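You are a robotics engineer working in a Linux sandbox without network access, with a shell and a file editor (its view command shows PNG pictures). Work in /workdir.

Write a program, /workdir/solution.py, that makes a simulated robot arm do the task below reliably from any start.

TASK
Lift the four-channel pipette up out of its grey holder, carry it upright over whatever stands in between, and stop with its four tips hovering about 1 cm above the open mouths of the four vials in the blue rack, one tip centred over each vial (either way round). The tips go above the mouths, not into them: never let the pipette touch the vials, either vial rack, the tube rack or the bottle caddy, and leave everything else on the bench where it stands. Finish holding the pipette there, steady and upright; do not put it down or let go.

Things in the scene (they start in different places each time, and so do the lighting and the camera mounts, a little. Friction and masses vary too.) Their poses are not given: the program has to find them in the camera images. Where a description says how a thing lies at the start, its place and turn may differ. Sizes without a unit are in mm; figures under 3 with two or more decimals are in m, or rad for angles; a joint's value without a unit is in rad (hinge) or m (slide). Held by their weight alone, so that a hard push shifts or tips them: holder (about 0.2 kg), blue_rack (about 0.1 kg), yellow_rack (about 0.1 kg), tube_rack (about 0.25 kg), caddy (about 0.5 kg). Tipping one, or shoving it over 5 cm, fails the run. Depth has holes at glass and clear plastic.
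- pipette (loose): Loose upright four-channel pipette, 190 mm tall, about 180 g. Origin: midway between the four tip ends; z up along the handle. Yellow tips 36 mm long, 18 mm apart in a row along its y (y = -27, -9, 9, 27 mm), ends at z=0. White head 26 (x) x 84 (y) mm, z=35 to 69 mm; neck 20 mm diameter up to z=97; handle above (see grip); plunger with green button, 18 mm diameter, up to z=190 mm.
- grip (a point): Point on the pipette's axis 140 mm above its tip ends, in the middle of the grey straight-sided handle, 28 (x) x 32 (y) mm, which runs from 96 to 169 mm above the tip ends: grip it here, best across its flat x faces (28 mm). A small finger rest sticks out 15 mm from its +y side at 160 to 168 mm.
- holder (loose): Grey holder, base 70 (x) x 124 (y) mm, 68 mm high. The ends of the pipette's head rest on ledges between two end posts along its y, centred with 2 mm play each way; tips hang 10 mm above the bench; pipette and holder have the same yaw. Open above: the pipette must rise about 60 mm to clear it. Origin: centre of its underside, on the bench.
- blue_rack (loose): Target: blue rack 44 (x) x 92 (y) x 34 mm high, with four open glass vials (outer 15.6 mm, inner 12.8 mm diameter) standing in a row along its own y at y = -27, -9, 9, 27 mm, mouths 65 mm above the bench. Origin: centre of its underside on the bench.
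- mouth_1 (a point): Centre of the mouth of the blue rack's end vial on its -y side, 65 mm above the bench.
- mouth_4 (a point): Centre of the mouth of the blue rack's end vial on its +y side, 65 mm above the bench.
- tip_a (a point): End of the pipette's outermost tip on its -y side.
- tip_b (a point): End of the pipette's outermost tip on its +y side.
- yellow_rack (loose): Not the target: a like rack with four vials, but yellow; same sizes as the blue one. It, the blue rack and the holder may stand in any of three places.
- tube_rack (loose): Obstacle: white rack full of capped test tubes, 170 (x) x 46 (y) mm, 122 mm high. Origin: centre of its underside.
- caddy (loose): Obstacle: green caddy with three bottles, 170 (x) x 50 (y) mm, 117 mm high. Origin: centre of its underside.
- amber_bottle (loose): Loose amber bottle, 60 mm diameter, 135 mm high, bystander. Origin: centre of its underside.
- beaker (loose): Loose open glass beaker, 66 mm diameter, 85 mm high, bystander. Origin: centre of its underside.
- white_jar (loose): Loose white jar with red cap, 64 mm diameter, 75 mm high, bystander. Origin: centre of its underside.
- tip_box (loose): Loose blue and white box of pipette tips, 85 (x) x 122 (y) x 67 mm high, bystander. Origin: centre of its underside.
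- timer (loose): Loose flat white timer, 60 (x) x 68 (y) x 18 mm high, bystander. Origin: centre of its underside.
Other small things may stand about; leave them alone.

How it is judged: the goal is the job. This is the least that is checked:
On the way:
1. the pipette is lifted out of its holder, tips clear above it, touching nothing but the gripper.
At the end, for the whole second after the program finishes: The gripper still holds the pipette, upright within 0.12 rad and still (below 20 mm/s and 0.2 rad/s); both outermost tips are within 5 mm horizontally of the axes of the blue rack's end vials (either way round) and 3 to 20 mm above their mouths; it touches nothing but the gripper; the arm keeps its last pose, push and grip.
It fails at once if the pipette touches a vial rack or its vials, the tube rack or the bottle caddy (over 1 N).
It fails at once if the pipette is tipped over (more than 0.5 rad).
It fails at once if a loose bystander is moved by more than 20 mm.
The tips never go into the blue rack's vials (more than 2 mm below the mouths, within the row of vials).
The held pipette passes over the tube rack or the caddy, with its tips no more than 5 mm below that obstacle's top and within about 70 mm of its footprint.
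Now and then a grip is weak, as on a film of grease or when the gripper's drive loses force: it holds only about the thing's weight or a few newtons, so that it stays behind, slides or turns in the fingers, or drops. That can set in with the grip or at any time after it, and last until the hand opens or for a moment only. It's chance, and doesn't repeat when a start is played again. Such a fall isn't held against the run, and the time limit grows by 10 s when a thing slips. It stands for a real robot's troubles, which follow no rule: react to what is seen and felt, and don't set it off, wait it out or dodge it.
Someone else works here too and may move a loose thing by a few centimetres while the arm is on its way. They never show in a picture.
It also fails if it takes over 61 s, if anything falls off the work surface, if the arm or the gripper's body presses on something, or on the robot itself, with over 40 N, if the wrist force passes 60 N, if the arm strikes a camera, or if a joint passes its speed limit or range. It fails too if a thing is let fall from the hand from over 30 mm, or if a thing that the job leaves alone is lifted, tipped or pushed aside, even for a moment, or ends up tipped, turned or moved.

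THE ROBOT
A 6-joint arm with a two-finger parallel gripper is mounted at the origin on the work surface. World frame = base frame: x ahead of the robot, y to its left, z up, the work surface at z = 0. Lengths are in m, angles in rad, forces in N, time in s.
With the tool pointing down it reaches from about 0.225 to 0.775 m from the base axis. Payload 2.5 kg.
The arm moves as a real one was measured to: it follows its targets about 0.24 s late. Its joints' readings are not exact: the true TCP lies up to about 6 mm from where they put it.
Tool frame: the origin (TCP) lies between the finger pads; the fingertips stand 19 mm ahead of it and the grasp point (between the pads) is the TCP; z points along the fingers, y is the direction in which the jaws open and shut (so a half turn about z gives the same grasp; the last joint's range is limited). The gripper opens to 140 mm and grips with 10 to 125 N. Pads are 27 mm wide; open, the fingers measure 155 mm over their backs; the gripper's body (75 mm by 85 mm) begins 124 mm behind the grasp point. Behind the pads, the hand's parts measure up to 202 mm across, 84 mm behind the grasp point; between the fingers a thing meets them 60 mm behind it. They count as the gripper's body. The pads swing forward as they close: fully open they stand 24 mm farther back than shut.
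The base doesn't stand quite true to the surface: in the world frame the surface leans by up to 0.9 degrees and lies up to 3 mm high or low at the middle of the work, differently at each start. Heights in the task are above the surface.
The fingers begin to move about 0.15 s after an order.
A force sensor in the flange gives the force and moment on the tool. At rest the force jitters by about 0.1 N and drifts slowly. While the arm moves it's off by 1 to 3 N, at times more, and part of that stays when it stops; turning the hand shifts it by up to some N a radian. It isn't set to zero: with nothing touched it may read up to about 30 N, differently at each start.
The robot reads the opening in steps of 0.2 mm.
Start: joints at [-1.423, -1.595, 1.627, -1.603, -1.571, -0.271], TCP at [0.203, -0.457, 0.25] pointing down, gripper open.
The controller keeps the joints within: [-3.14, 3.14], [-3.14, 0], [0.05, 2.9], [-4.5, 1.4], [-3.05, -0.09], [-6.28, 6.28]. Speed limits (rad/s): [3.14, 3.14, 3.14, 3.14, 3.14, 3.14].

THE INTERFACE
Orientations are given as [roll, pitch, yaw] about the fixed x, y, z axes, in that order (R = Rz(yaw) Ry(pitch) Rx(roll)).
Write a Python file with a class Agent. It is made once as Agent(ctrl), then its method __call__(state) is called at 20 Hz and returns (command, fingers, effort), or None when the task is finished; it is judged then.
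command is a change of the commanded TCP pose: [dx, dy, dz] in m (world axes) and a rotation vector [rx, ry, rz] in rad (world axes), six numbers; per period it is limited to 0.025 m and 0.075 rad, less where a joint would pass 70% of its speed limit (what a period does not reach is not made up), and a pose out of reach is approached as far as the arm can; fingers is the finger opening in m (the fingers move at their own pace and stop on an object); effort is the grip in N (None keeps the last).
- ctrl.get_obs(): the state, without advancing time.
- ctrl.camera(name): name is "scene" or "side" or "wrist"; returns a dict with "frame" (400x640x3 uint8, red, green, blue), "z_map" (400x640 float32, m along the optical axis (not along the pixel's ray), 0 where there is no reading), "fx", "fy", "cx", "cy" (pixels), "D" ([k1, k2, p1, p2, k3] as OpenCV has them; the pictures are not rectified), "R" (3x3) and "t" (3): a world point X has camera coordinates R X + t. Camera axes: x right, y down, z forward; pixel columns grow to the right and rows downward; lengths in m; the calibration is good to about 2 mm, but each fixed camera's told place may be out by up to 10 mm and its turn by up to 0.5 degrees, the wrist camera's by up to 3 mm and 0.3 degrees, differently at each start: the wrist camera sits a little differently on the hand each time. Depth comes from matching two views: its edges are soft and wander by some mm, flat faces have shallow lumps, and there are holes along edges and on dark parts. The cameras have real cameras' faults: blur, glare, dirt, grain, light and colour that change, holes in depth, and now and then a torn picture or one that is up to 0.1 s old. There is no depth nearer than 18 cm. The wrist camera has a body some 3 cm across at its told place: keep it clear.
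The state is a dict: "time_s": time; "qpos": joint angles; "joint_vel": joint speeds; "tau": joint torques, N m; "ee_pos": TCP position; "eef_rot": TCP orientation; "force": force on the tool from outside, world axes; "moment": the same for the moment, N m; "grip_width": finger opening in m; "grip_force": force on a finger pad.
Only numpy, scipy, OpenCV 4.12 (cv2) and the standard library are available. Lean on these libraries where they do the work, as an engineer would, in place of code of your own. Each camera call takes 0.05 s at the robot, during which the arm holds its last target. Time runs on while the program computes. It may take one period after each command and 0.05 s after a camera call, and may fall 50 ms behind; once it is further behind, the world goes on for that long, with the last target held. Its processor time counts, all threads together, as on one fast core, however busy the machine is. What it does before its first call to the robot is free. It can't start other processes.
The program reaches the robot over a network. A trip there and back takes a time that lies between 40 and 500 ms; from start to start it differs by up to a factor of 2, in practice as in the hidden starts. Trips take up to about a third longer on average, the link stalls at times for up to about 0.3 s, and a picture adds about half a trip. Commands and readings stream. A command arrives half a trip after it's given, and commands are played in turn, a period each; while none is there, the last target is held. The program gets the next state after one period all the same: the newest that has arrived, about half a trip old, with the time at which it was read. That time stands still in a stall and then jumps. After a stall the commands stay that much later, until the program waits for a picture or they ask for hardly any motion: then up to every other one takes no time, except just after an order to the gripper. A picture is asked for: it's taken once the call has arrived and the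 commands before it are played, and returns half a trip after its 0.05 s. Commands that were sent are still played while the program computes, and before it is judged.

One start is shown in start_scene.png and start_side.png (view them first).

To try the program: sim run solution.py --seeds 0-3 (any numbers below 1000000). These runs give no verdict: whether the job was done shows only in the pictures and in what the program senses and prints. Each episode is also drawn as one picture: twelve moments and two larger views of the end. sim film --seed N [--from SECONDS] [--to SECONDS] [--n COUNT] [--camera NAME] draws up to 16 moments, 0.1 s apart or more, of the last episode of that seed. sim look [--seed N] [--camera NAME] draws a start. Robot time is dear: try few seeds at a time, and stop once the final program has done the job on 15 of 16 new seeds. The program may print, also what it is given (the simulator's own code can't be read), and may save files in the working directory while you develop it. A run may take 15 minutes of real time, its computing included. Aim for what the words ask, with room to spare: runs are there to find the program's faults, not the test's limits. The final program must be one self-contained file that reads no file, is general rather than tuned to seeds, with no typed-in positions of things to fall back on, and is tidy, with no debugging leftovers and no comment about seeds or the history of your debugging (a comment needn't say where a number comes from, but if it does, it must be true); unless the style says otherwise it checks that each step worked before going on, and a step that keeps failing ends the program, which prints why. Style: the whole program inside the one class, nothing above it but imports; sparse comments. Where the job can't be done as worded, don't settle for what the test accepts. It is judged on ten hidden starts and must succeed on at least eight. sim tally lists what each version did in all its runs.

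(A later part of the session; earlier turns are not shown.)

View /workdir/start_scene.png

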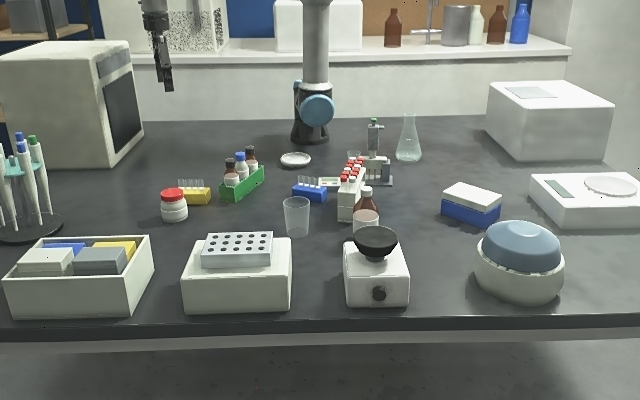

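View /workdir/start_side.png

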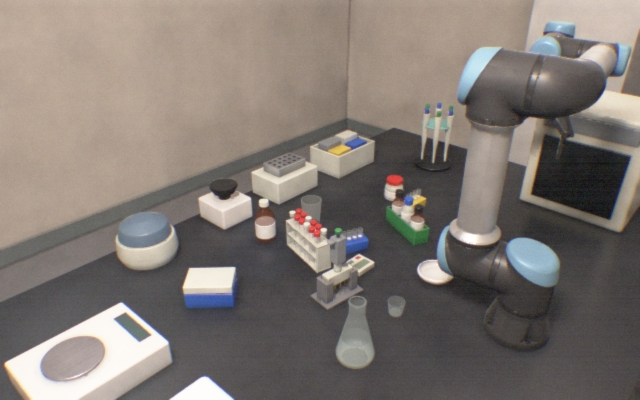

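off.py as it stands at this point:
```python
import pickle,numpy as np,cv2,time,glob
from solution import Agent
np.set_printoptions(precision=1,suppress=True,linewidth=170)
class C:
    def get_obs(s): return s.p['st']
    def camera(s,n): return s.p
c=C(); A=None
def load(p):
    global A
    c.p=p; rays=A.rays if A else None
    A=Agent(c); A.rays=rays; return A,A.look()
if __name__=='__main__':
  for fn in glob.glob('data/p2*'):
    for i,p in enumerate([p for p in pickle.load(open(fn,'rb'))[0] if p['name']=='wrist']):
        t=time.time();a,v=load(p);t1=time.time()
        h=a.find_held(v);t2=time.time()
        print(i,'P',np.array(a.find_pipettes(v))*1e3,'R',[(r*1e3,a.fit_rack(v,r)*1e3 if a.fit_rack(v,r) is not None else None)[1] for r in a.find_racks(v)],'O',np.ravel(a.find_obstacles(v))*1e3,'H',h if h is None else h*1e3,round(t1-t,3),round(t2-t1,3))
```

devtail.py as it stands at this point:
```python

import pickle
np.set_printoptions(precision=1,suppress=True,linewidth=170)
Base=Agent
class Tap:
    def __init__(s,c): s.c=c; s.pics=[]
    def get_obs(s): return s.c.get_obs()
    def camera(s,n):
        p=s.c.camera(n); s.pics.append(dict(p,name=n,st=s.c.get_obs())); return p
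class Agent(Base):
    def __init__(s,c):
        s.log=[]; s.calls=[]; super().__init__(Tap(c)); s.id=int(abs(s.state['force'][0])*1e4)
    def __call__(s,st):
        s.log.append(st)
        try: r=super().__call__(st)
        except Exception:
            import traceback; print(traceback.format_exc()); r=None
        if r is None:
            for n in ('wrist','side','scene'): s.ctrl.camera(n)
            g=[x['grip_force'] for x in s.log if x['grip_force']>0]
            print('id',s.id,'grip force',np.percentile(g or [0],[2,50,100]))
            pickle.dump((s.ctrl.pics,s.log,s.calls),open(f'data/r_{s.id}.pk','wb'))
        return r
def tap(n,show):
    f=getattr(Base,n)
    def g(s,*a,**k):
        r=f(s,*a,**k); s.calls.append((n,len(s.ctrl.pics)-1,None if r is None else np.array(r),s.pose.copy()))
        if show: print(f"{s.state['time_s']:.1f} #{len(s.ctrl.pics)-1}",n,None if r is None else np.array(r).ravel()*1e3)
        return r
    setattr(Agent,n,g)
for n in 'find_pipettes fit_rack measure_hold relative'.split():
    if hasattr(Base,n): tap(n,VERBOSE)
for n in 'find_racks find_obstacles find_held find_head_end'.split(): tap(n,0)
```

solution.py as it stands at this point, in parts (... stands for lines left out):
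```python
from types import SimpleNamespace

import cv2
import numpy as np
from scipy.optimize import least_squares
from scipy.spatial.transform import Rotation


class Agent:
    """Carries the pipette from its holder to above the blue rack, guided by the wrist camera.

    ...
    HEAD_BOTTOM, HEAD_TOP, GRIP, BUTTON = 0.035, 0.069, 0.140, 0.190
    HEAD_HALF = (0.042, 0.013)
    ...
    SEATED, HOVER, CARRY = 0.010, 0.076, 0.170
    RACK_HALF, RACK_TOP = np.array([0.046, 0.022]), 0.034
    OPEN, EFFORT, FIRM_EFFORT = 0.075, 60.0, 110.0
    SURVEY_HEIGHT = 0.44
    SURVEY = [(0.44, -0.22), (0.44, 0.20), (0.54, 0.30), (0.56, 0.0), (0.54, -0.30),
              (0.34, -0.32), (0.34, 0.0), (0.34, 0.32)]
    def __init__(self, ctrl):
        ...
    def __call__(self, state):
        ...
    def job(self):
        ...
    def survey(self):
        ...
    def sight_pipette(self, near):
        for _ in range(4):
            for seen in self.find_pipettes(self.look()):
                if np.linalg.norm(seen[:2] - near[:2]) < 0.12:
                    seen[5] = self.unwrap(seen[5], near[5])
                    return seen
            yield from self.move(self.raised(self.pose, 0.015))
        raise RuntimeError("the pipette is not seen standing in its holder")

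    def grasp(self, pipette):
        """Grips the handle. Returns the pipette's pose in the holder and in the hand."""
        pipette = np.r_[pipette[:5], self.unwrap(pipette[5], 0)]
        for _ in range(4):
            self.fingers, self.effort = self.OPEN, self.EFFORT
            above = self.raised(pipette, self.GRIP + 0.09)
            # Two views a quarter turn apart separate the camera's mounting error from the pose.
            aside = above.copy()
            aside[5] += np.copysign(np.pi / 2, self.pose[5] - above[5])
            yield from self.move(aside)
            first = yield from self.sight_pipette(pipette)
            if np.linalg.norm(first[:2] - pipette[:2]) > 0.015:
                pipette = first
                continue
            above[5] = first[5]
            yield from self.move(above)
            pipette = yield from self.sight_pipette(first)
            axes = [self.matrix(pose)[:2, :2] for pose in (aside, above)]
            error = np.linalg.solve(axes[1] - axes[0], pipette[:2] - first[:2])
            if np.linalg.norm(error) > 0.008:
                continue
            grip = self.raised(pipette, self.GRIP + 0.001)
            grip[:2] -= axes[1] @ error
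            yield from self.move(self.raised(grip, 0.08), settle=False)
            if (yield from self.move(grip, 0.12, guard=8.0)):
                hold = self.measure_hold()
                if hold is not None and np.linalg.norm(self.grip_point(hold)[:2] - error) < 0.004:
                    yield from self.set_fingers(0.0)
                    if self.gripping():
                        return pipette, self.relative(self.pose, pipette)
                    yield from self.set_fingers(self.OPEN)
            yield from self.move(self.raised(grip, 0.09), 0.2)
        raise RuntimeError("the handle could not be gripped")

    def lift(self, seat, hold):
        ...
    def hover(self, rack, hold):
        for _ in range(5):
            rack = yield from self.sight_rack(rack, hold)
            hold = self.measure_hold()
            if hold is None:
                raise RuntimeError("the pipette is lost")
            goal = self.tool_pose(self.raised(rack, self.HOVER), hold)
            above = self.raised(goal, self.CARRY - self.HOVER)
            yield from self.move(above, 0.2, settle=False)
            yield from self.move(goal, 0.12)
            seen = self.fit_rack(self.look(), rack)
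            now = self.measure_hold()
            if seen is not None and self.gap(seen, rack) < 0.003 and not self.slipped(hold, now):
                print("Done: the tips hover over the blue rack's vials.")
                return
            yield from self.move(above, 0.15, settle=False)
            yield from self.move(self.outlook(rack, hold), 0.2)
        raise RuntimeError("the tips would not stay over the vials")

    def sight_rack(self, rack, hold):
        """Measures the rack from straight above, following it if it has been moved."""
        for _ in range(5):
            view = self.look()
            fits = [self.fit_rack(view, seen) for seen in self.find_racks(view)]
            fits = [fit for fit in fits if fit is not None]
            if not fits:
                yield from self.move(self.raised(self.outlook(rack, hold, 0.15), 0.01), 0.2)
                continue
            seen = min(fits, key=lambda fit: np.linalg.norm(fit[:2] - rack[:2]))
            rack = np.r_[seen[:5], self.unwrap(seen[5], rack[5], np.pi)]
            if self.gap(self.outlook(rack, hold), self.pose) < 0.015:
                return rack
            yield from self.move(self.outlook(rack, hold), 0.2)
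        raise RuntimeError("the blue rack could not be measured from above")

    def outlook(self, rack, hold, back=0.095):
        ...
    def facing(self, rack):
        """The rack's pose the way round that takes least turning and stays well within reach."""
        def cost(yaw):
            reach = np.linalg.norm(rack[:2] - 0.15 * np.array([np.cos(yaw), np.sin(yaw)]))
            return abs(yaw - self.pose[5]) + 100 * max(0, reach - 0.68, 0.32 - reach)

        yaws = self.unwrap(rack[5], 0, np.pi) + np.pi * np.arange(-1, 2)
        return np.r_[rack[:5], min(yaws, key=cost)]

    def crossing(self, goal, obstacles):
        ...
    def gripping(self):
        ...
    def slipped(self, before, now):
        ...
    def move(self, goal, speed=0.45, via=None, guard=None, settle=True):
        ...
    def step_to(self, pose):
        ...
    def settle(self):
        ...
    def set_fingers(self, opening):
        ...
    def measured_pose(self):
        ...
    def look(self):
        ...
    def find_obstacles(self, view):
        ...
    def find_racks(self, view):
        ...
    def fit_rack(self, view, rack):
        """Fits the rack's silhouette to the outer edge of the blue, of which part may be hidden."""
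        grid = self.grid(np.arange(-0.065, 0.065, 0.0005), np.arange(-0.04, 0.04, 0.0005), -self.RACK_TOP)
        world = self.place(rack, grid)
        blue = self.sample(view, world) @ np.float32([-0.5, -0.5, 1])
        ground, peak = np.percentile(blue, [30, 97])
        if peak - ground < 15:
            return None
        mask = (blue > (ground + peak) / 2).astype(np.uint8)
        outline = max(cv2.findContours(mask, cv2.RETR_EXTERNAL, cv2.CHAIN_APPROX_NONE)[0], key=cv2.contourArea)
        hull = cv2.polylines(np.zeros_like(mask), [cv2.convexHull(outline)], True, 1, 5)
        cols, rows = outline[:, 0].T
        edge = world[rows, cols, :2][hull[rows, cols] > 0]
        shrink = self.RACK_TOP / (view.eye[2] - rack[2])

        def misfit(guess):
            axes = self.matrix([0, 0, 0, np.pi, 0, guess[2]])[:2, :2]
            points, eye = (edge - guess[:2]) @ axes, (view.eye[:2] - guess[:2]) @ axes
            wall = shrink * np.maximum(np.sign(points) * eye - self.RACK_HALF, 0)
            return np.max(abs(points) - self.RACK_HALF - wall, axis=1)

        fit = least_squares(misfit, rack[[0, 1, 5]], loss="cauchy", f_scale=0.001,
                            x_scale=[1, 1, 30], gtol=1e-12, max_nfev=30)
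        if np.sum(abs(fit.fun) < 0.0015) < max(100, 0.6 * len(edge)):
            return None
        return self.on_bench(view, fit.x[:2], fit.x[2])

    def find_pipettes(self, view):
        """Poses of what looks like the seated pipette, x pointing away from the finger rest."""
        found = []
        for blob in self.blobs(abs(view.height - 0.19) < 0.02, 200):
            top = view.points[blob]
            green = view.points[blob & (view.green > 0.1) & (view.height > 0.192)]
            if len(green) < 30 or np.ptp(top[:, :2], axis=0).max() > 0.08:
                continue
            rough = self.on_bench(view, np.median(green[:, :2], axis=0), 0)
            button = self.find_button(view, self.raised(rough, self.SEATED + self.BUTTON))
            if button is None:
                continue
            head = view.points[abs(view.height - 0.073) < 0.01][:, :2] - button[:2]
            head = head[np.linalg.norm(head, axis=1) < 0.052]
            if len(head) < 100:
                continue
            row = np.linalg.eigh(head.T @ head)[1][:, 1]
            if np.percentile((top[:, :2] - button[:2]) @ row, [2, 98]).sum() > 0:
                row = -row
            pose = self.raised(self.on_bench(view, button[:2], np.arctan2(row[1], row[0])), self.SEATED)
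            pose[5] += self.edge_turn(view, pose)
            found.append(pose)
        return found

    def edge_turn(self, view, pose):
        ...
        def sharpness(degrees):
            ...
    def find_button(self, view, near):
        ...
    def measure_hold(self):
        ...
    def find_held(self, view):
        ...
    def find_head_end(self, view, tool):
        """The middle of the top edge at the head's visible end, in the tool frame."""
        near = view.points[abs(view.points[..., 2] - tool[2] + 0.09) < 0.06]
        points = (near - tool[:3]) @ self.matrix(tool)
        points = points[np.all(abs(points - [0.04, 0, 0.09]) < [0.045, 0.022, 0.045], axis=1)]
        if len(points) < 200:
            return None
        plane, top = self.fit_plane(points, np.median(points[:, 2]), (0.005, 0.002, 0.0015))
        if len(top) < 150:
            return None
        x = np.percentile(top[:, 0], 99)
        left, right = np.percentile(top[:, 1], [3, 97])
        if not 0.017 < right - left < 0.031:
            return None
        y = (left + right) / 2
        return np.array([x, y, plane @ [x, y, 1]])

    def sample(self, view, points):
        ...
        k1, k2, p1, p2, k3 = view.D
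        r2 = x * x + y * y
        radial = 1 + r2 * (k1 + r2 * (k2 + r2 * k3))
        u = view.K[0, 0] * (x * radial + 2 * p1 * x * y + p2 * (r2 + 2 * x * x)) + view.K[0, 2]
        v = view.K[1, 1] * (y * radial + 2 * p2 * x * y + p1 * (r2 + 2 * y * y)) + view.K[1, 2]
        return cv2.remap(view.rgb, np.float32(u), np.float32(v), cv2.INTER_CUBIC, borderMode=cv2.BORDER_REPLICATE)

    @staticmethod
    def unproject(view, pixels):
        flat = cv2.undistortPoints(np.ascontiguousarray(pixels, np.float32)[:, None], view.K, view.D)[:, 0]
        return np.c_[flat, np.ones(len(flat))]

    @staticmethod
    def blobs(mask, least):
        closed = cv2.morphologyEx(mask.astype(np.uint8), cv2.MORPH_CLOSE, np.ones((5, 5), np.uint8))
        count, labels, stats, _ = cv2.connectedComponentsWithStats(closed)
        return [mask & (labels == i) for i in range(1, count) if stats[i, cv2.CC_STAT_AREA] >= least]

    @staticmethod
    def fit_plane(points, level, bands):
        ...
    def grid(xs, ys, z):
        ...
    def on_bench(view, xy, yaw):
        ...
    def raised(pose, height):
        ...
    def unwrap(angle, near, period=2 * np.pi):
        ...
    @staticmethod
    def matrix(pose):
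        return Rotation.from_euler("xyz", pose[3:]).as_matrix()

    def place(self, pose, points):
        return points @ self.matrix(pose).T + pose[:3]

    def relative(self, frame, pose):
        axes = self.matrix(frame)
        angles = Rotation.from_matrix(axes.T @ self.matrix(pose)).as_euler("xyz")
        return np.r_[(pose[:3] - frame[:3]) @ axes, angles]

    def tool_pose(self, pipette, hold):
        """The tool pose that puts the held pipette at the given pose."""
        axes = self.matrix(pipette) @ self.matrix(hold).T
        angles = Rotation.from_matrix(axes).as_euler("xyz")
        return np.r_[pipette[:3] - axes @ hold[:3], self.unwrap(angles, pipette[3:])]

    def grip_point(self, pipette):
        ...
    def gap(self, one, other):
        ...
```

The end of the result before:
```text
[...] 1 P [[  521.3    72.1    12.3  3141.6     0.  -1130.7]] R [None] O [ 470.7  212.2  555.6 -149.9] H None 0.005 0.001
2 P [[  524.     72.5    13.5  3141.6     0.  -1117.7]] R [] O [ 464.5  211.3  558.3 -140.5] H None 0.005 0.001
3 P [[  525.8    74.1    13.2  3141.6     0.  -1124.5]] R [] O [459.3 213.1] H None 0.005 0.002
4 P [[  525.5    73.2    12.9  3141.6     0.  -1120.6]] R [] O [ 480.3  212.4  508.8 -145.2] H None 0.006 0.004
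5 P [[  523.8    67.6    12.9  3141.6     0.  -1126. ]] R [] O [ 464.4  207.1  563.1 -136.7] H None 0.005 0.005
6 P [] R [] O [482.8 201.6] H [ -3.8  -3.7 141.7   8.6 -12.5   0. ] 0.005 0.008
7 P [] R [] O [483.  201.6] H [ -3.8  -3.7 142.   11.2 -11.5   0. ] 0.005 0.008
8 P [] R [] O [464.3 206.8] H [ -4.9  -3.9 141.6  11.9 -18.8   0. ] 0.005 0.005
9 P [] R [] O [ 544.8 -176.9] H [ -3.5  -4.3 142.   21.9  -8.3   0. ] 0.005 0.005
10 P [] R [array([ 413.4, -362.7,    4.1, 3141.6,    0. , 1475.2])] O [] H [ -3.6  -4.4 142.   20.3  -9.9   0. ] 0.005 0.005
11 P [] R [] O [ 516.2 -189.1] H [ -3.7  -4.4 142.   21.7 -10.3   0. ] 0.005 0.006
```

```bash
cd /workdir; cat > b.py <<'E'
from off import *
rows=[]
for fn in glob.glob('data/p2*'):
    W=[p for p in pickle.load(open(fn,'rb'))[0] if p['name']=='wrist']
    a,v=load(W[5]); P=a.find_pipettes(v)[0]
    a,v=load(W[6]); e=(P[:3]-a.pose[:3])@a.matrix(a.pose); print(e*1e3)
    r=[]
    for p in W[6:]:
        a,v=load(p); c=a.find_head_end(v,a.pose)
        g=a.grid(e[0]+np.arange(.056,.012,-.000125),e[1]+np.arange(-.02,.02,.000125),c[2])
        im=np.clip(a.sample(v,a.place(a.pose,g)),0,255).astype('u1')[...,::-1].copy()
        for x,y in ((56,112),(264,112),(160,112),(56,250),(264,250)): cv2.circle(im,(x,y),2,(0,0,255),-1)
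        cv2.circle(im,(int((c[1]-e[1]+.02)*8000),int((.056-c[0]+e[0])*8000)),3,(255,0,0),-1)
        r.append(im)
        print(np.linalg.norm(np.diff(im[40:160:4,110:210].mean(1),axis=0),axis=1).round().astype(int))
    rows.append(np.hstack(r))
cv2.imwrite('m.png',np.vstack(rows))
E
python3 b.py
```

View /workdir/m.png

```text
[ -3.3   0.8 142.6]
[ 5  4  2  1  3  5 12 15 14 13  7  5  1  4 10 11  6 11 14 13 25 29 18 21 22 16 15  9  5]
[ 4  2  1  1  2  3  8 10 11 12  8  8  5  1  7 10  7 11 13 12 24 28 20 20 20 15 14  9  6]
[ 2  1  2  3  3  3  2  1  1  1  1  1  1  3  8  8  5 16 13  4 13 17 12 13 20 11 12  8  5]
[ 0  0  0  0  1  0  1  1  1  2  2  3  6  7 11 11  7 16 12  4 10 11  8  9 23 17 19 10  7]
[ 3  3  2  2  3  2  3  3  2  2  2  4 10 13 17 16  9 16 13  5  8  8 17 11  8 15 17 10  7]
[20 16  9  7  2  1  1  1  1  3  4  5  9  9 12 13  9 20 11  5  9 10  9  8 19 14 17 10  6]
[ -2.1  -2.  141.7]
[ 1  1  1  1  1  4  6 10 20 21 22  5 16 27 38 31 44 30 33 21 22  4  1  1  2  2  1  1  1]
[ 0  0  1  2  2  5  7 14 24 24 21  3 15 31 41 34 47 27 29 16 21  2  1  0  0  0  0  1  0]
[ 2  2  2  1  1  4  4  5 12 27 49 59 39 27  9  4  6 12 24  5 12 18  0  1  2  1  0  1  0]
[ 2  2  4  3  4  4  3  4  8 11 18 22 17 14  9  5 12 13 24 16 23  4  2  1  0  0  0  0  1]
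[ 3  3  5  5  5  4  1  2 10 14 24 27 20 16  8  4 10 15 24 18 23  5  2  0  0  0  0  0  0]
[ 3  2  2  1  1  1  2  3  7  8 15 17 12 11  8  5  9 14 22 14 18  5  3  2  2  2  2  2  2]
```

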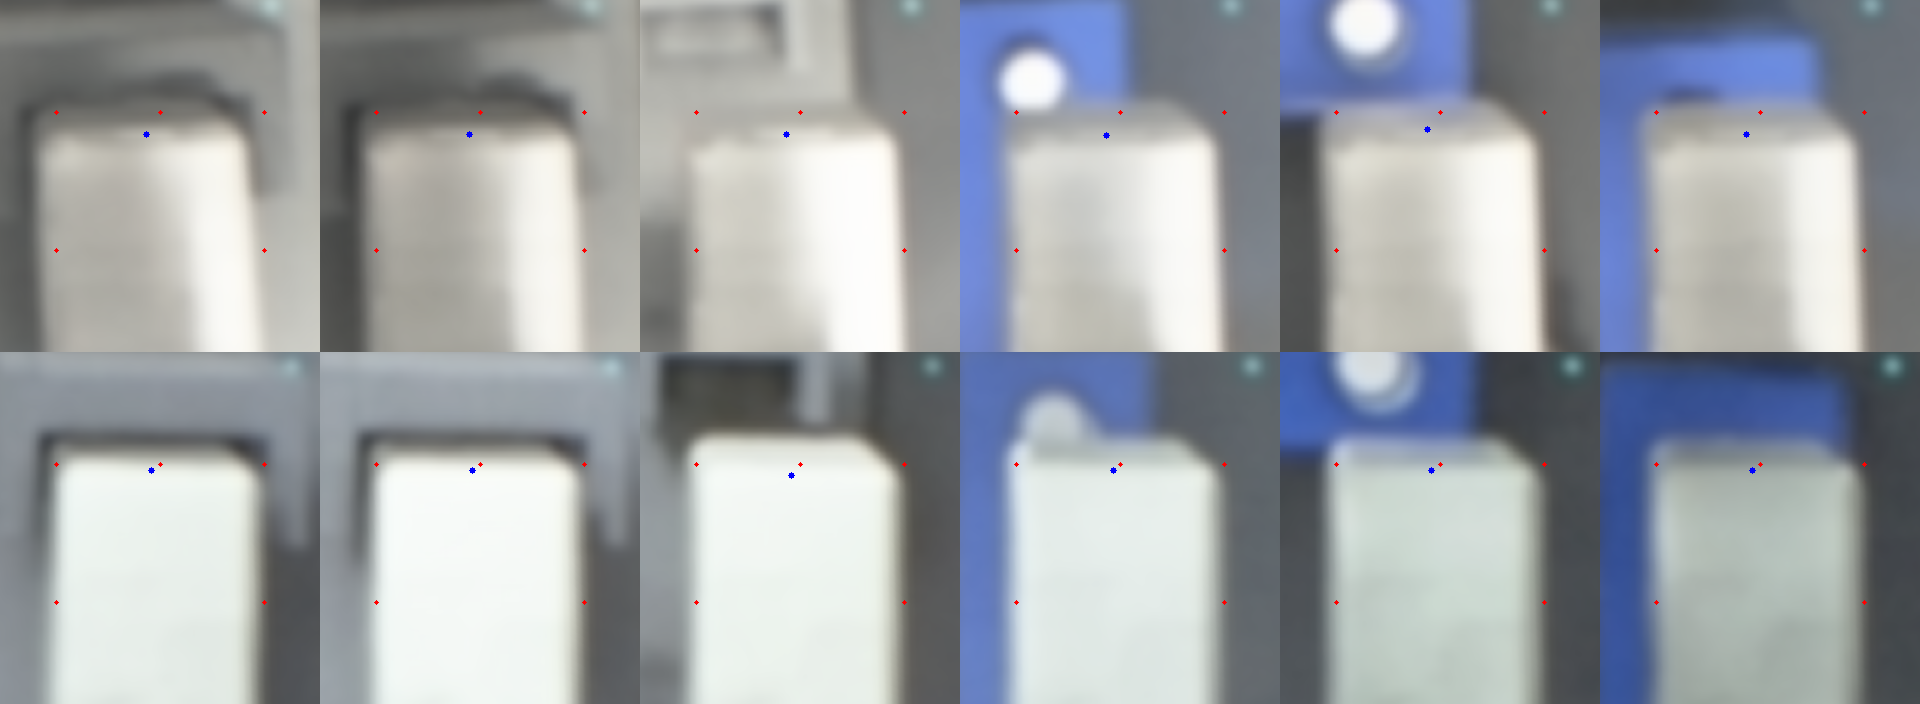

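```bash
cd /workdir; cat > ed.py <<'E'
def sub(*pairs):
    s=open('solution.py').read()
    for a,b in zip(pairs[::2],pairs[1::2]):
        assert s.count(a)==1,(s.count(a),a)
        s=s.replace(a,b)
    open('solution.py','w').write(s)
def between(a,b,new):
    s=open('solution.py').read(); i=s.index(a); j=s.index(b,i)
    open('solution.py','w').write(s[:i]+new+s[j:])
E
python3 - <<'E'
from ed import *
between('''    @staticmethod
    def on_bench''','''    @staticmethod
    def unwrap''','''    def on_bench(self, view, xy, yaw):
        return self.aligned([*xy, view.bench @ [*xy, 1]], [*view.bench[:2], -1], yaw)

    def turned(self, pose, yaw):
        return self.aligned(pose[:3], self.matrix(pose)[:, 2], yaw)

    @staticmethod
    def aligned(position, down, yaw):
        x, y, z = Rotation.from_euler("z", -yaw).apply(down)
        return np.r_[position, np.pi + np.arctan2(y, np.hypot(x, z)), np.arctan(x / z), yaw]

    def raised(self, pose, height):
        return np.r_[self.place(pose, [0, 0, -height]), pose[3:]]

''')
between('    def relative','    def tool_pose','')
sub('''                    seen[5] = self.unwrap(seen[5], near[5])
                    return seen
''','''                    return np.r_[seen[:5], self.unwrap(seen[5], near[5])]
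''',
'''            aside = above.copy()
            aside[5] += np.copysign(np.pi / 2, self.pose[5] - above[5])
''','''            aside = self.turned(above, above[5] + np.copysign(np.pi / 2, self.pose[5] - above[5]))
''',
"            above[5] = first[5]\n","            above = self.turned(above, first[5])\n",
'''            error = np.linalg.solve(axes[1] - axes[0], pipette[:2] - first[:2])
''','''            shift = self.grip_point(pipette) - self.grip_point(first)
            error = np.linalg.solve(axes[1] - axes[0], shift[:2])
''',
'''                    if self.gripping():
                        return pipette, self.relative(self.pose, pipette)
''','''                    hold = self.measure_hold()
                    if self.gripping() and hold is not None:
                        return pipette, hold
''',
"rack = np.r_[seen[:5], self.unwrap(seen[5], rack[5], np.pi)]","rack = self.turned(seen, self.unwrap(seen[5], rack[5], np.pi))",
"return np.r_[rack[:5], min(yaws, key=cost)]","return self.turned(rack, min(yaws, key=cost))",
'''            pose = self.raised(self.on_bench(view, button[:2], np.arctan2(row[1], row[0])), self.SEATED)
            pose[5] += self.edge_turn(view, pose)
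            found.append(pose)
''','''            foot = button[:2] + view.bench[:2] * (self.SEATED + self.BUTTON)
            pose = self.raised(self.on_bench(view, foot, np.arctan2(row[1], row[0])), self.SEATED)
            found.append(self.turned(pose, pose[5] + self.edge_turn(view, pose)))
''',
"        return self.on_bench(view, fit.x[:2], fit.x[2])","        return self.on_bench(view, fit.x[:2] + view.bench[:2] * self.RACK_TOP, fit.x[2])",
'''        return np.array([x, y, plane @ [x, y, 1]])
''','''        return self.snap_head_end(view, tool, np.array([x, y, plane @ [x, y, 1]]))

    def snap_head_end(self, view, tool, end):
        """Moves the head's end, as found in depth, onto the sharper edges of the colour picture."""
        span = np.linspace(-0.02, 0.02, 161)
        patch = self.sample(view, self.place(tool, end + self.grid(span, span, 0.0)))
        eye = (view.eye - tool[:3]) @ self.matrix(tool) - end
        shrink = (self.HEAD_TOP - self.HEAD_BOTTOM) / (self.HEAD_TOP - self.HEAD_BOTTOM - eye[2])
        side = self.HEAD_HALF[1]
        shifts = np.linspace(-0.002, 0.002, 41)

        def best_shift(profile, edges):
            slope = np.sqrt(np.linalg.norm(gaussian_filter1d(profile, 2, axis=0, order=1), axis=1))
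            return shifts[np.argmax(sum(np.interp(shifts + edge, span, slope) for edge in edges))]

        dx = best_shift(patch[:, 40:112].mean(1), [0, eye[0] * shrink])
        dy = best_shift(patch[20:68].mean(0), [side, -side + (eye[1] + side) * shrink])
        return end + [dx, dy, 0]
''',
"from scipy.optimize","from scipy.ndimage import gaussian_filter1d\nfrom scipy.optimize")
E
python3 off.py | cut -c1-210; sh dev.sh 3-6
```

```text
0 P [] R [] O [ 526.2 -209.4] H None 0.037 0.002
1 P [[  594.2   224.      9.5  3147.7     6.7 -2153.1]] R [array([ 537.4,  -23.7,   -1.5, 3135.1,   -6.3, 1053.8])] O [ 628.   100.7  532.2 -205.8] H None 0.014 0.001
2 P [[  600.2   226.6    12.8  3148.     12.7 -2150.1]] R [None] O [ 641.9  102.8  546.7 -188.4] H None 0.007 0.001
3 P [[  598.8   225.2    11.9  3149.3    11.3 -2146.9]] R [None] O [639.8 101.2] H None 0.007 0.002
4 P [[  599.1   225.3    12.3  3148.8    12.1 -2143. ]] R [] O [640.3  95.4] H None 0.008 0.008
5 P [[  601.    231.8    12.2  3144.5    13.1 -2144.2]] R [] O [641.6 105.9] H None 0.007 0.01
6 P [] R [] O [641.4 106.4] H [ -8.6  -1.3 141.2   7.3 -40.5   0. ] 0.005 0.009
7 P [] R [] O [641.5 106.3] H [ -7.5  -0.3 142.2   3.9 -21.6   0. ] 0.007 0.012
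8 P [] R [] O [642.1 105.4] H [ -8.1   0.8 141.8  -4.9 -31.9   0. ] 0.007 0.01
9 P [] R [] O [ 534.  -199.8] H [ -9.1  -0.2 141.7   4.5 -29.3   0. ] 0.007 0.01
10 P [] R [array([ 543.3,  -17.4,   -1. , 3137.9,   -9.8, 1048.1])] O [ 575.9 -194.4] H [ -7.7  -0.3 142.1   4.8 -22.8   0. ] 0.007 0.01
11 P [] R [] O [ 537.8 -198.5] H [ -8.6  -0.2 141.9   4.8 -26.6   0. ] 0.007 0.011
0 P [[  516.6    72.6    10.4  3128.1    -1.9 -1136.1]] R [array([ 416.3, -355. ,    4.7, 3152.2,    8.5, 1472.1])] O [ 552.2 -168.2] H None 0.01 0.002
1 P [[  519.9    71.     12.3  3132.5    -2.1 -1131.5]] R [None] O [ 470.7  212.2  555.6 -149.9] H None 0.008 0.002
2 P [[  523.     72.1    13.5  3135.7     0.6 -1119.9]] R [] O [ 464.5  211.3  558.3 -140.5] H None 0.008 0.001
3 P [[  525.     73.6    13.2  3136.4    -0.7 -1125.2]] R [] O [459.3 213.1] H None 0.006 0.002
4 P [[  524.6    72.5    12.9  3135.8    -1.1 -1120.4]] R [] O [ 480.3  212.4  508.8 -145.2] H None 0.006 0.007
5 P [[  522.8    66.1    12.9  3133.6    -5.2 -1124.2]] R [] O [ 464.4  207.1  563.1 -136.7] H None 0.006 0.01
6 P [] R [] O [482.8 201.6] H [ -1.3  -2.1 142.3   1.1   2.3   0. ] 0.006 0.015
7 P [] R [] O [483.  201.6] H [ -0.9  -2.3 142.8   4.5   5.2   0. ] 0.007 0.014
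8 P [] R [] O [464.3 206.8] H [ -2.9  -2.5 142.1   5.1  -7.2   0. ] 0.007 0.01
9 P [] R [] O [ 544.8 -176.9] H [ -2.7  -3.5 142.3  18.   -3.5   0. ] 0.007 0.01
10 P [] R [array([ 413.1, -363. ,    4.1, 3153. ,   13.1, 1475.6])] O [] H [ -2.8  -3.2 142.2  14.   -5.1   0. ] 0.007 0.009
11 P [] R [] O [ 516.2 -189.1] H [ -2.9  -3.  142.2  14.5  -5.5   0. ] 0.008 0.01
seed 3: stopped at 38.74 s: the program stopped with an error, or used up its computing time (38.74 s, 0.07 s of it while the program computed)
  peaks (forces smoothed over 0.04 s; joint_speed as a share of its limit): {'wrist_N': 3.75, 'joint_speed': 0.41}; upsets: ['blue_rack was moved 25 mm at 17.1 s']
  printed:
    Traceback (most recent call last):
      File "/workdir/dev.py", line 534, in __call__
        pickle.dump((s.ctrl.pics,s.log,s.calls),open(f'data/r_{s.id}.pk','wb'))
        ~~~~~~~~~~~^^^^^^^^^^^^^^^^^^^^^^^^^^^^^^^^^^^^^^^^^^^^^^^^^^^^^^^^^^^^
    OSError: [Errno 27] File too large
    2.0 #0 find_pipettes [  602.3   -76.1    10.2  3158.      3.  -1838.2]
    4.0 #1 find_pipettes [  607.    -75.     11.5  3160.9     5.8 -1835.2]
    6.6 #2 find_pipettes [  607.9   -74.6    11.6  3164.7     5.4 -1833.7]
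    8.8 #5 measure_hold [ -2.3   1.2 141.3  -2.2  -8.1   0. ]
    9.7 #8 measure_hold [ -2.4   0.9 141.3  -3.1  -8.4   0. ]
    11.1 #11 measure_hold [ -2.8   0.8 141.   -3.  -10.9   0. ]
    13.6 #14 measure_hold [ -2.5   0.6 141.   -2.   -8.7   0. ]
    15.7 #15 fit_rack [ 451.9 -323.1   -1.7 3121.    -4.8 1184.2]
    15.7 #18 measure_hold [ -1.8   1.1 141.3  -4.3  -6.7   0. ]
    18.7 #19 fit_rack [  441.3  -303.     -2.3  3161.3     4.5 -1960.7]
    18.7 #22 measure_hold [ -0.5  -0.1 142.3  14.4  11.5   0. ]
    21.7 #23 fit_rack [ 439.6 -302.2   -2.  3121.1   -5.4 1171.1]
    22.8 #24 fit_rack [ 438.9 -303.9   -1.9 3120.9   -5.3 1174.2]
    22.8 #27 measure_hold [ -1.7   0.8 141.5  -2.1  -3.7   0. ]
    25.8 #28 fit_rack [  438.4  -300.7    -2.3  3161.4     4.1 -1956.7]
    25.8 #31 measure_hold [ -2.1   0.5 141.6  -1.6  -7.7   0. ]
    28.8 #32 fit_rack [ 438.5 -304.1   -1.9 3120.9   -5.4 1173.7]
    28.8 #35 measure_hold [ -1.8   0.5 141.4  -1.5  -4.7   0. ]
    31.9 #36 fit_rack [  438.3  -300.7    -2.3  3161.3     4.3 -1960.6]
    31.9 #39 measure_hold [ -2.    0.6 141.6  -2.3  -7.6   0. ]
    34.8 #40 fit_rack [ 439.6 -301.9   -1.9 3121.    -5.5 1171.3]
    34.8 #43 measure_hold [ -1.8   0.7 141.5  -1.8  -3.9   0. ]
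    37.8 #44 fit_rack [  438.3  -301.     -2.3  3161.3     4.2 -1961. ]
    37.8 #47 measure_hold [ -1.7   0.5 141.7  -1.7  -5.7   0. ]
    Done: the tips hover over the blue rack's vials.
    id 24551 grip force [59.  59.  59.6]
seed 4: stopped at 50.18 s: the program stopped with an error, or used up its computing time (50.18 s, 0.06 s of it while the program computed)
  peaks (forces smoothed over 0.04 s; joint_speed as a share of its limit): {'wrist_N': 3.46, 'joint_speed': 0.55}
  printed:
    Traceback (most recent call last):
      File "/workdir/dev.py", line 534, in __call__
        pickle.dump((s.ctrl.pics,s.log,s.calls),open(f'data/r_{s.id}.pk','wb'))
        ~~~~~~~~~~~^^^^^^^^^^^^^^^^^^^^^^^^^^^^^^^^^^^^^^^^^^^^^^^^^^^^^^^^^^^^
    OSError: [Errno 27] File too large
    2.0 #0 find_pipettes []
    4.4 #1 find_pipettes [  542.8   379.1    13.1  3142.4    -4.8 -2143.2]
    6.2 #2 find_pipettes [  545.7   380.4    13.4  3142.     -1.7 -2143.2]
    8.7 #3 find_pipettes [  546.    380.2    13.4  3144.2    -0.5 -2130.6]
    10.8 #6 measure_hold [ -1.3   1.  141.5  -3.7  -8.6   0. ]
    11.7 #9 measure_hold [ -1.3   0.5 141.6  -2.6  -8.3   0. ]
    12.9 #12 measure_hold [ -1.6   0.6 141.3  -3.6 -11.2   0. ]
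    15.4 #15 measure_hold [ -0.8   1.  141.4  -5.6  -6.9   0. ]
    20.1 #16 fit_rack [ 679.8   -5.2    2.7 3141.    11.8 1199.1]
    20.1 #19 measure_hold [ -1.1   0.7 141.8  -1.9  -3.5   0. ]
    23.1 #20 fit_rack [ 681.1   -5.3    3.3 3141.     9.9 1201.2]
    23.1 #23 measure_hold [  7.9  -5.1 146.5  77.1 120.    0. ]
    26.0 #24 fit_rack [ 679.8   -5.2    2.8 3141.3   11.8 1200.1]
    26.0 #27 measure_hold [ -1.3   0.7 141.8  -2.9  -3.7   0. ]
    29.0 #28 fit_rack [ 681.    -5.5    3.5 3140.6   10.2 1202.8]
    29.0 #31 measure_hold [  7.7  -4.9 146.3  74.4 117.4   0. ]
    31.9 #32 fit_rack [ 679.9   -5.     2.7 3141.1   11.4 1194.8]
    31.9 #35 measure_hold [ -1.3   0.6 141.6  -2.5  -4.7   0. ]
    35.0 #36 fit_rack [ 681.1   -5.3    3.4 3140.5   10.4 1198.9]
    35.0 #39 measure_hold [  7.1  -4.7 146.2  71.1 110.3   0. ]
    37.8 #40 fit_rack [ 679.8   -5.2    2.8 3140.9   11.8 1200.1]
    37.8 #43 measure_hold [ -1.2   0.5 141.7  -2.   -3.1   0. ]
    40.9 #44 fit_rack [ 681.    -5.6    3.4 3140.5   10.4 1198.9]
    40.9 #47 measure_hold [  7.8  -5.1 146.4  77.  119.2   0. ]
    43.9 #48 fit_rack [ 679.8   -5.2    2.7 3141.2   11.6 1197.6]
    43.9 #51 measure_hold [ -1.2   0.6 141.6  -2.5  -4.7   0. ]
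    46.9 #52 fit_rack [ 681.    -5.4    3.4 3140.8   10.  1201.8]
    46.9 #55 measure_hold [  7.4  -4.8 146.3  73.  113.8   0. ]
    Stopped: the tips would not stay over the vials
    id 65698 grip force [58.7 58.7 59.1]
seed 5: ran (22.82 s, 0.16 s of it while the program computed)
  peaks (forces smoothed over 0.04 s; joint_speed as a share of its limit): {'wrist_N': 3.73, 'joint_speed': 0.42}
  printed:
    2.0 #0 find_pipettes [  435.2  -165.2     9.9  3143.4     4.6 -1723. ]
    3.7 #1 find_pipettes [  435.7  -163.7     9.5  3144.1     5.  -1725.1]
    6.4 #2 find_pipettes [  433.5  -165.1     9.6  3144.      6.  -1726.2]
    8.5 #5 measure_hold [ -4.    1.  141.   -6.  -32.5   0. ]
    9.4 #8 measure_hold [ -4.1   1.1 141.   -3.9 -33.3   0. ]
    10.7 #11 measure_hold [ -2.9   1.1 141.   -3.9 -26.2   0. ]
    13.2 #14 measure_hold [ -4.1   0.9 140.8  -3.  -32.    0. ]
    17.5 #15 fit_rack [ 517.9  254.8    5.8 3140.8  -15.  1043.4]
    17.5 #18 measure_hold [ -0.2   1.2 142.4  -4.1   1.2   0. ]
    20.5 #19 fit_rack [  517.3   256.      5.3  3143.1    13.7 -2090.9]
    20.5 #22 measure_hold [ -0.2   0.7 142.8  -1.8   4.2   0. ]
    Done: the tips hover over the blue rack's vials.
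    id 7477 grip force [58.6 58.7 59.1]
seed 6: stopped at 61.00 s: out of time (61.0 s, 0.05 s of it while the program computed)
  peaks (forces smoothed over 0.04 s; joint_speed as a share of its limit): {'wrist_N': 4.61, 'joint_speed': 0.43}
  printed:
    2.0 #0 find_pipettes [  505.   -342.7    20.2  3132.7    -5.6 -1706.6]
    4.3 #1 find_pipettes []
    7.2 #2 find_pipettes [  504.7  -343.3    19.2  3132.8    -5.7 -1707.8]
    9.7 #3 find_pipettes [  505.5  -342.     19.2  3136.     -5.1 -1677. ]
    11.8 #6 measure_hold [ 16.9  -8.2 149.9 165.  251.7   0. ]
    15.9 #7 find_pipettes [  504.8  -343.2    19.2  3132.7    -5.9 -1709.8]
    18.6 #8 find_pipettes [  505.5  -342.3    19.2  3136.1    -5.3 -1683.4]
    20.7 #11 measure_hold [ 17.1  -9.3 149.7 172.2 252.4   0. ]
    24.8 #12 find_pipettes [  504.8  -343.1    19.2  3132.5    -5.8 -1707.2]
    27.3 #13 find_pipettes [  505.5  -342.1    19.1  3136.     -5.  -1684.7]
    29.4 #16 measure_hold [ 17.1  -9.1 149.7 171.4 251.8   0. ]
    33.6 #17 find_pipettes [  505.   -343.1    19.2  3132.3    -5.8 -1706.2]
    36.1 #18 find_pipettes [  505.5  -342.2    19.1  3136.2    -5.  -1683.5]
    38.2 #21 measure_hold [ -0.8   3.3 142.6  -9.5   4.4   0. ]
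    39.1 #24 measure_hold [  7.6  -3.2 146.8  76.  124.7   0. ]
    40.3 #27 measure_hold [  6.6  -1.4 145.9  56.7  98.9   0. ]
    42.8 #30 measure_hold [ -2.1   1.5 141.9  -4.   -7.4   0. ]
    51.2 #31 find_pipettes [  505.4  -344.7    19.1  3132.6    -5.9 -1707.7]
    53.8 #32 find_pipettes [  506.   -343.7    19.2  3135.9    -5.3 -1694.5]
    55.8 #35 measure_hold [ 16.1  -8.7 149.6 170.1 242.6   0. ]
    60.0 #36 find_pipettes [  505.4  -344.7    19.2  3132.5    -5.9 -1708. ]
seed 3 drawn, picture: /workdir/pics/film_7_3.png
seed 4 drawn, picture: /workdir/pics/film_7_4.png
seed 5 drawn, picture: /workdir/pics/film_7_5.png
seed 6 drawn, picture: /workdir/pics/film_7_6.png
4 run
```

```bash
cd /workdir; ls -la data; python3 - <<'E'
import pickle,glob
for fn in ('data/r_24551.pk','data/r_65698.pk'):
    u=pickle._Unpickler(open(fn,'rb'))
    try: u.load()
    except Exception as e: print(e)
    P=[d for d in u.memo.values() if isinstance(d,dict) and 'st' in d and 'frame' in d]
    print(len(P)); pickle.dump((P,[],[]),open(fn,'wb'))
s=open('devtail.py').read()
s=s.replace("pickle.dump((s.ctrl.pics,s.log,s.calls),open(f'data/r_{s.id}.pk','wb'))","""for k in range(0,len(s.ctrl.pics),15): pickle.dump((s.ctrl.pics[k:k+15],s.log,s.calls),open(f'data/{TAG}_{s.id}_{k//15}.pk','wb'))""").replace("        if r is None:\n","        if st['time_s']>LIMIT: print('DEV TIMEOUT'); r=None\n        if r is None:\n")
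open('devtail.py','w').write(s)
E
cat > dev.sh <<'E'
(cat solution.py; echo "VERBOSE=${V:-1}; TAG='${TAG:-a}'; LIMIT=${LIMIT:-59.5}"; cat devtail.py $2) > dev.py; sim run dev.py --seeds $1
E
cat > c.py <<'E'
from off import *
import sys
def pics(pat): return [p for fn in sorted(glob.glob(f'data/{pat}*')) for p in pickle.load(open(fn,'rb'))[0]]
def px(v,X): return cv2.projectPoints(np.array([X],float),cv2.Rodrigues(v.R)[0],v.t,v.K,v.D)[0].ravel()
if __name__=='__main__':
  r=[];r2=[]
  for arg in sys.argv[1:]:
    pat,idx=arg.split(':'); P=pics(pat)
    for i in idx.split(','):
        p=P[int(i)]; a,v=load(p); h=a.find_held(v); print(pat,i,None if h is None else (h*1e3,a.find_head_end(v,a.pose)*1e3))
        im=cv2.resize(p['frame'][130:320,305:405,::-1],None,fx=3,fy=3,interpolation=cv2.INTER_CUBIC)
        if h is not None:
          for q in ([0,0,-.19],[.042,0,-.069],[.042,.013,-.069],[.042,-.013,-.069]):
            u=(px(v,a.place(a.pose,a.place(h,q)))-[305,130])*3+1; cv2.circle(im,tuple(int(round(k)) for k in u),2,(0,0,255),-1)
        z=np.nan_to_num(a.pose[2]-v.points[...,2]); d=cv2.applyColorMap((z%.15*1700).astype('u1'),cv2.COLORMAP_TURBO); d[p['z_map']==0]=0
        r.append(im); r2.append(cv2.resize(d[130:320,305:405],None,fx=3,fy=3,interpolation=cv2.INTER_NEAREST))
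  cv2.imwrite('m.png',np.vstack([np.hstack(r),np.hstack(r2)]))
E
python3 c.py r_65698:19,22 r_7477:14,18 r_24551:18,21
```

View /workdir/m.png

```text
total 244048
drwxr-xr-x 2 agent agent     4096 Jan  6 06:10 .
drwxr-xr-x 4 agent agent     4096 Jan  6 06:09 ..
-rw-r--r-- 1 agent agent 29015222 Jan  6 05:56 p2_2278.pk
-rw-r--r-- 1 agent agent 29015222 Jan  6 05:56 p2_4818.pk
-rw-r--r-- 1 agent agent 10841327 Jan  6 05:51 probe_1799214669_4818.pk
-rw-r--r-- 1 agent agent 67108864 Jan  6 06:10 r_24551.pk
-rw-r--r-- 1 agent agent 67108864 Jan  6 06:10 r_65698.pk
-rw-r--r-- 1 agent agent 46803702 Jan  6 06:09 r_7477.pk

37

37
r_65698 19 (array([ -1. ,   0.6, 141.7,  -2.1,  -3.2,   0. ]), array([41.3,  0.4, 72.9]))
r_65698 22 (array([  7.9,  -5.2, 146.2,  77.6, 120.1,   0. ]), array([41.4,  0.1, 72.9]))
r_7477 14 (array([ -4.1,   1. , 140.8,  -3.7, -33.5,   0. ]), array([40.2,  0.7, 73.2]))
r_7477 18 (array([  0. ,   1.2, 142.4,  -4.8,   1.3,   0. ]), array([41.9,  0.9, 73.3]))
r_24551 18 (array([ -2. ,   1.1, 141.4,  -4.6,  -6.4,   0. ]), array([40.5,  0.7, 72.7]))
r_24551 21 (array([ -0.5,  -0.1, 142. ,  14.6,  11.4,   0. ]), array([40.7,  0.9, 72.5]))
```

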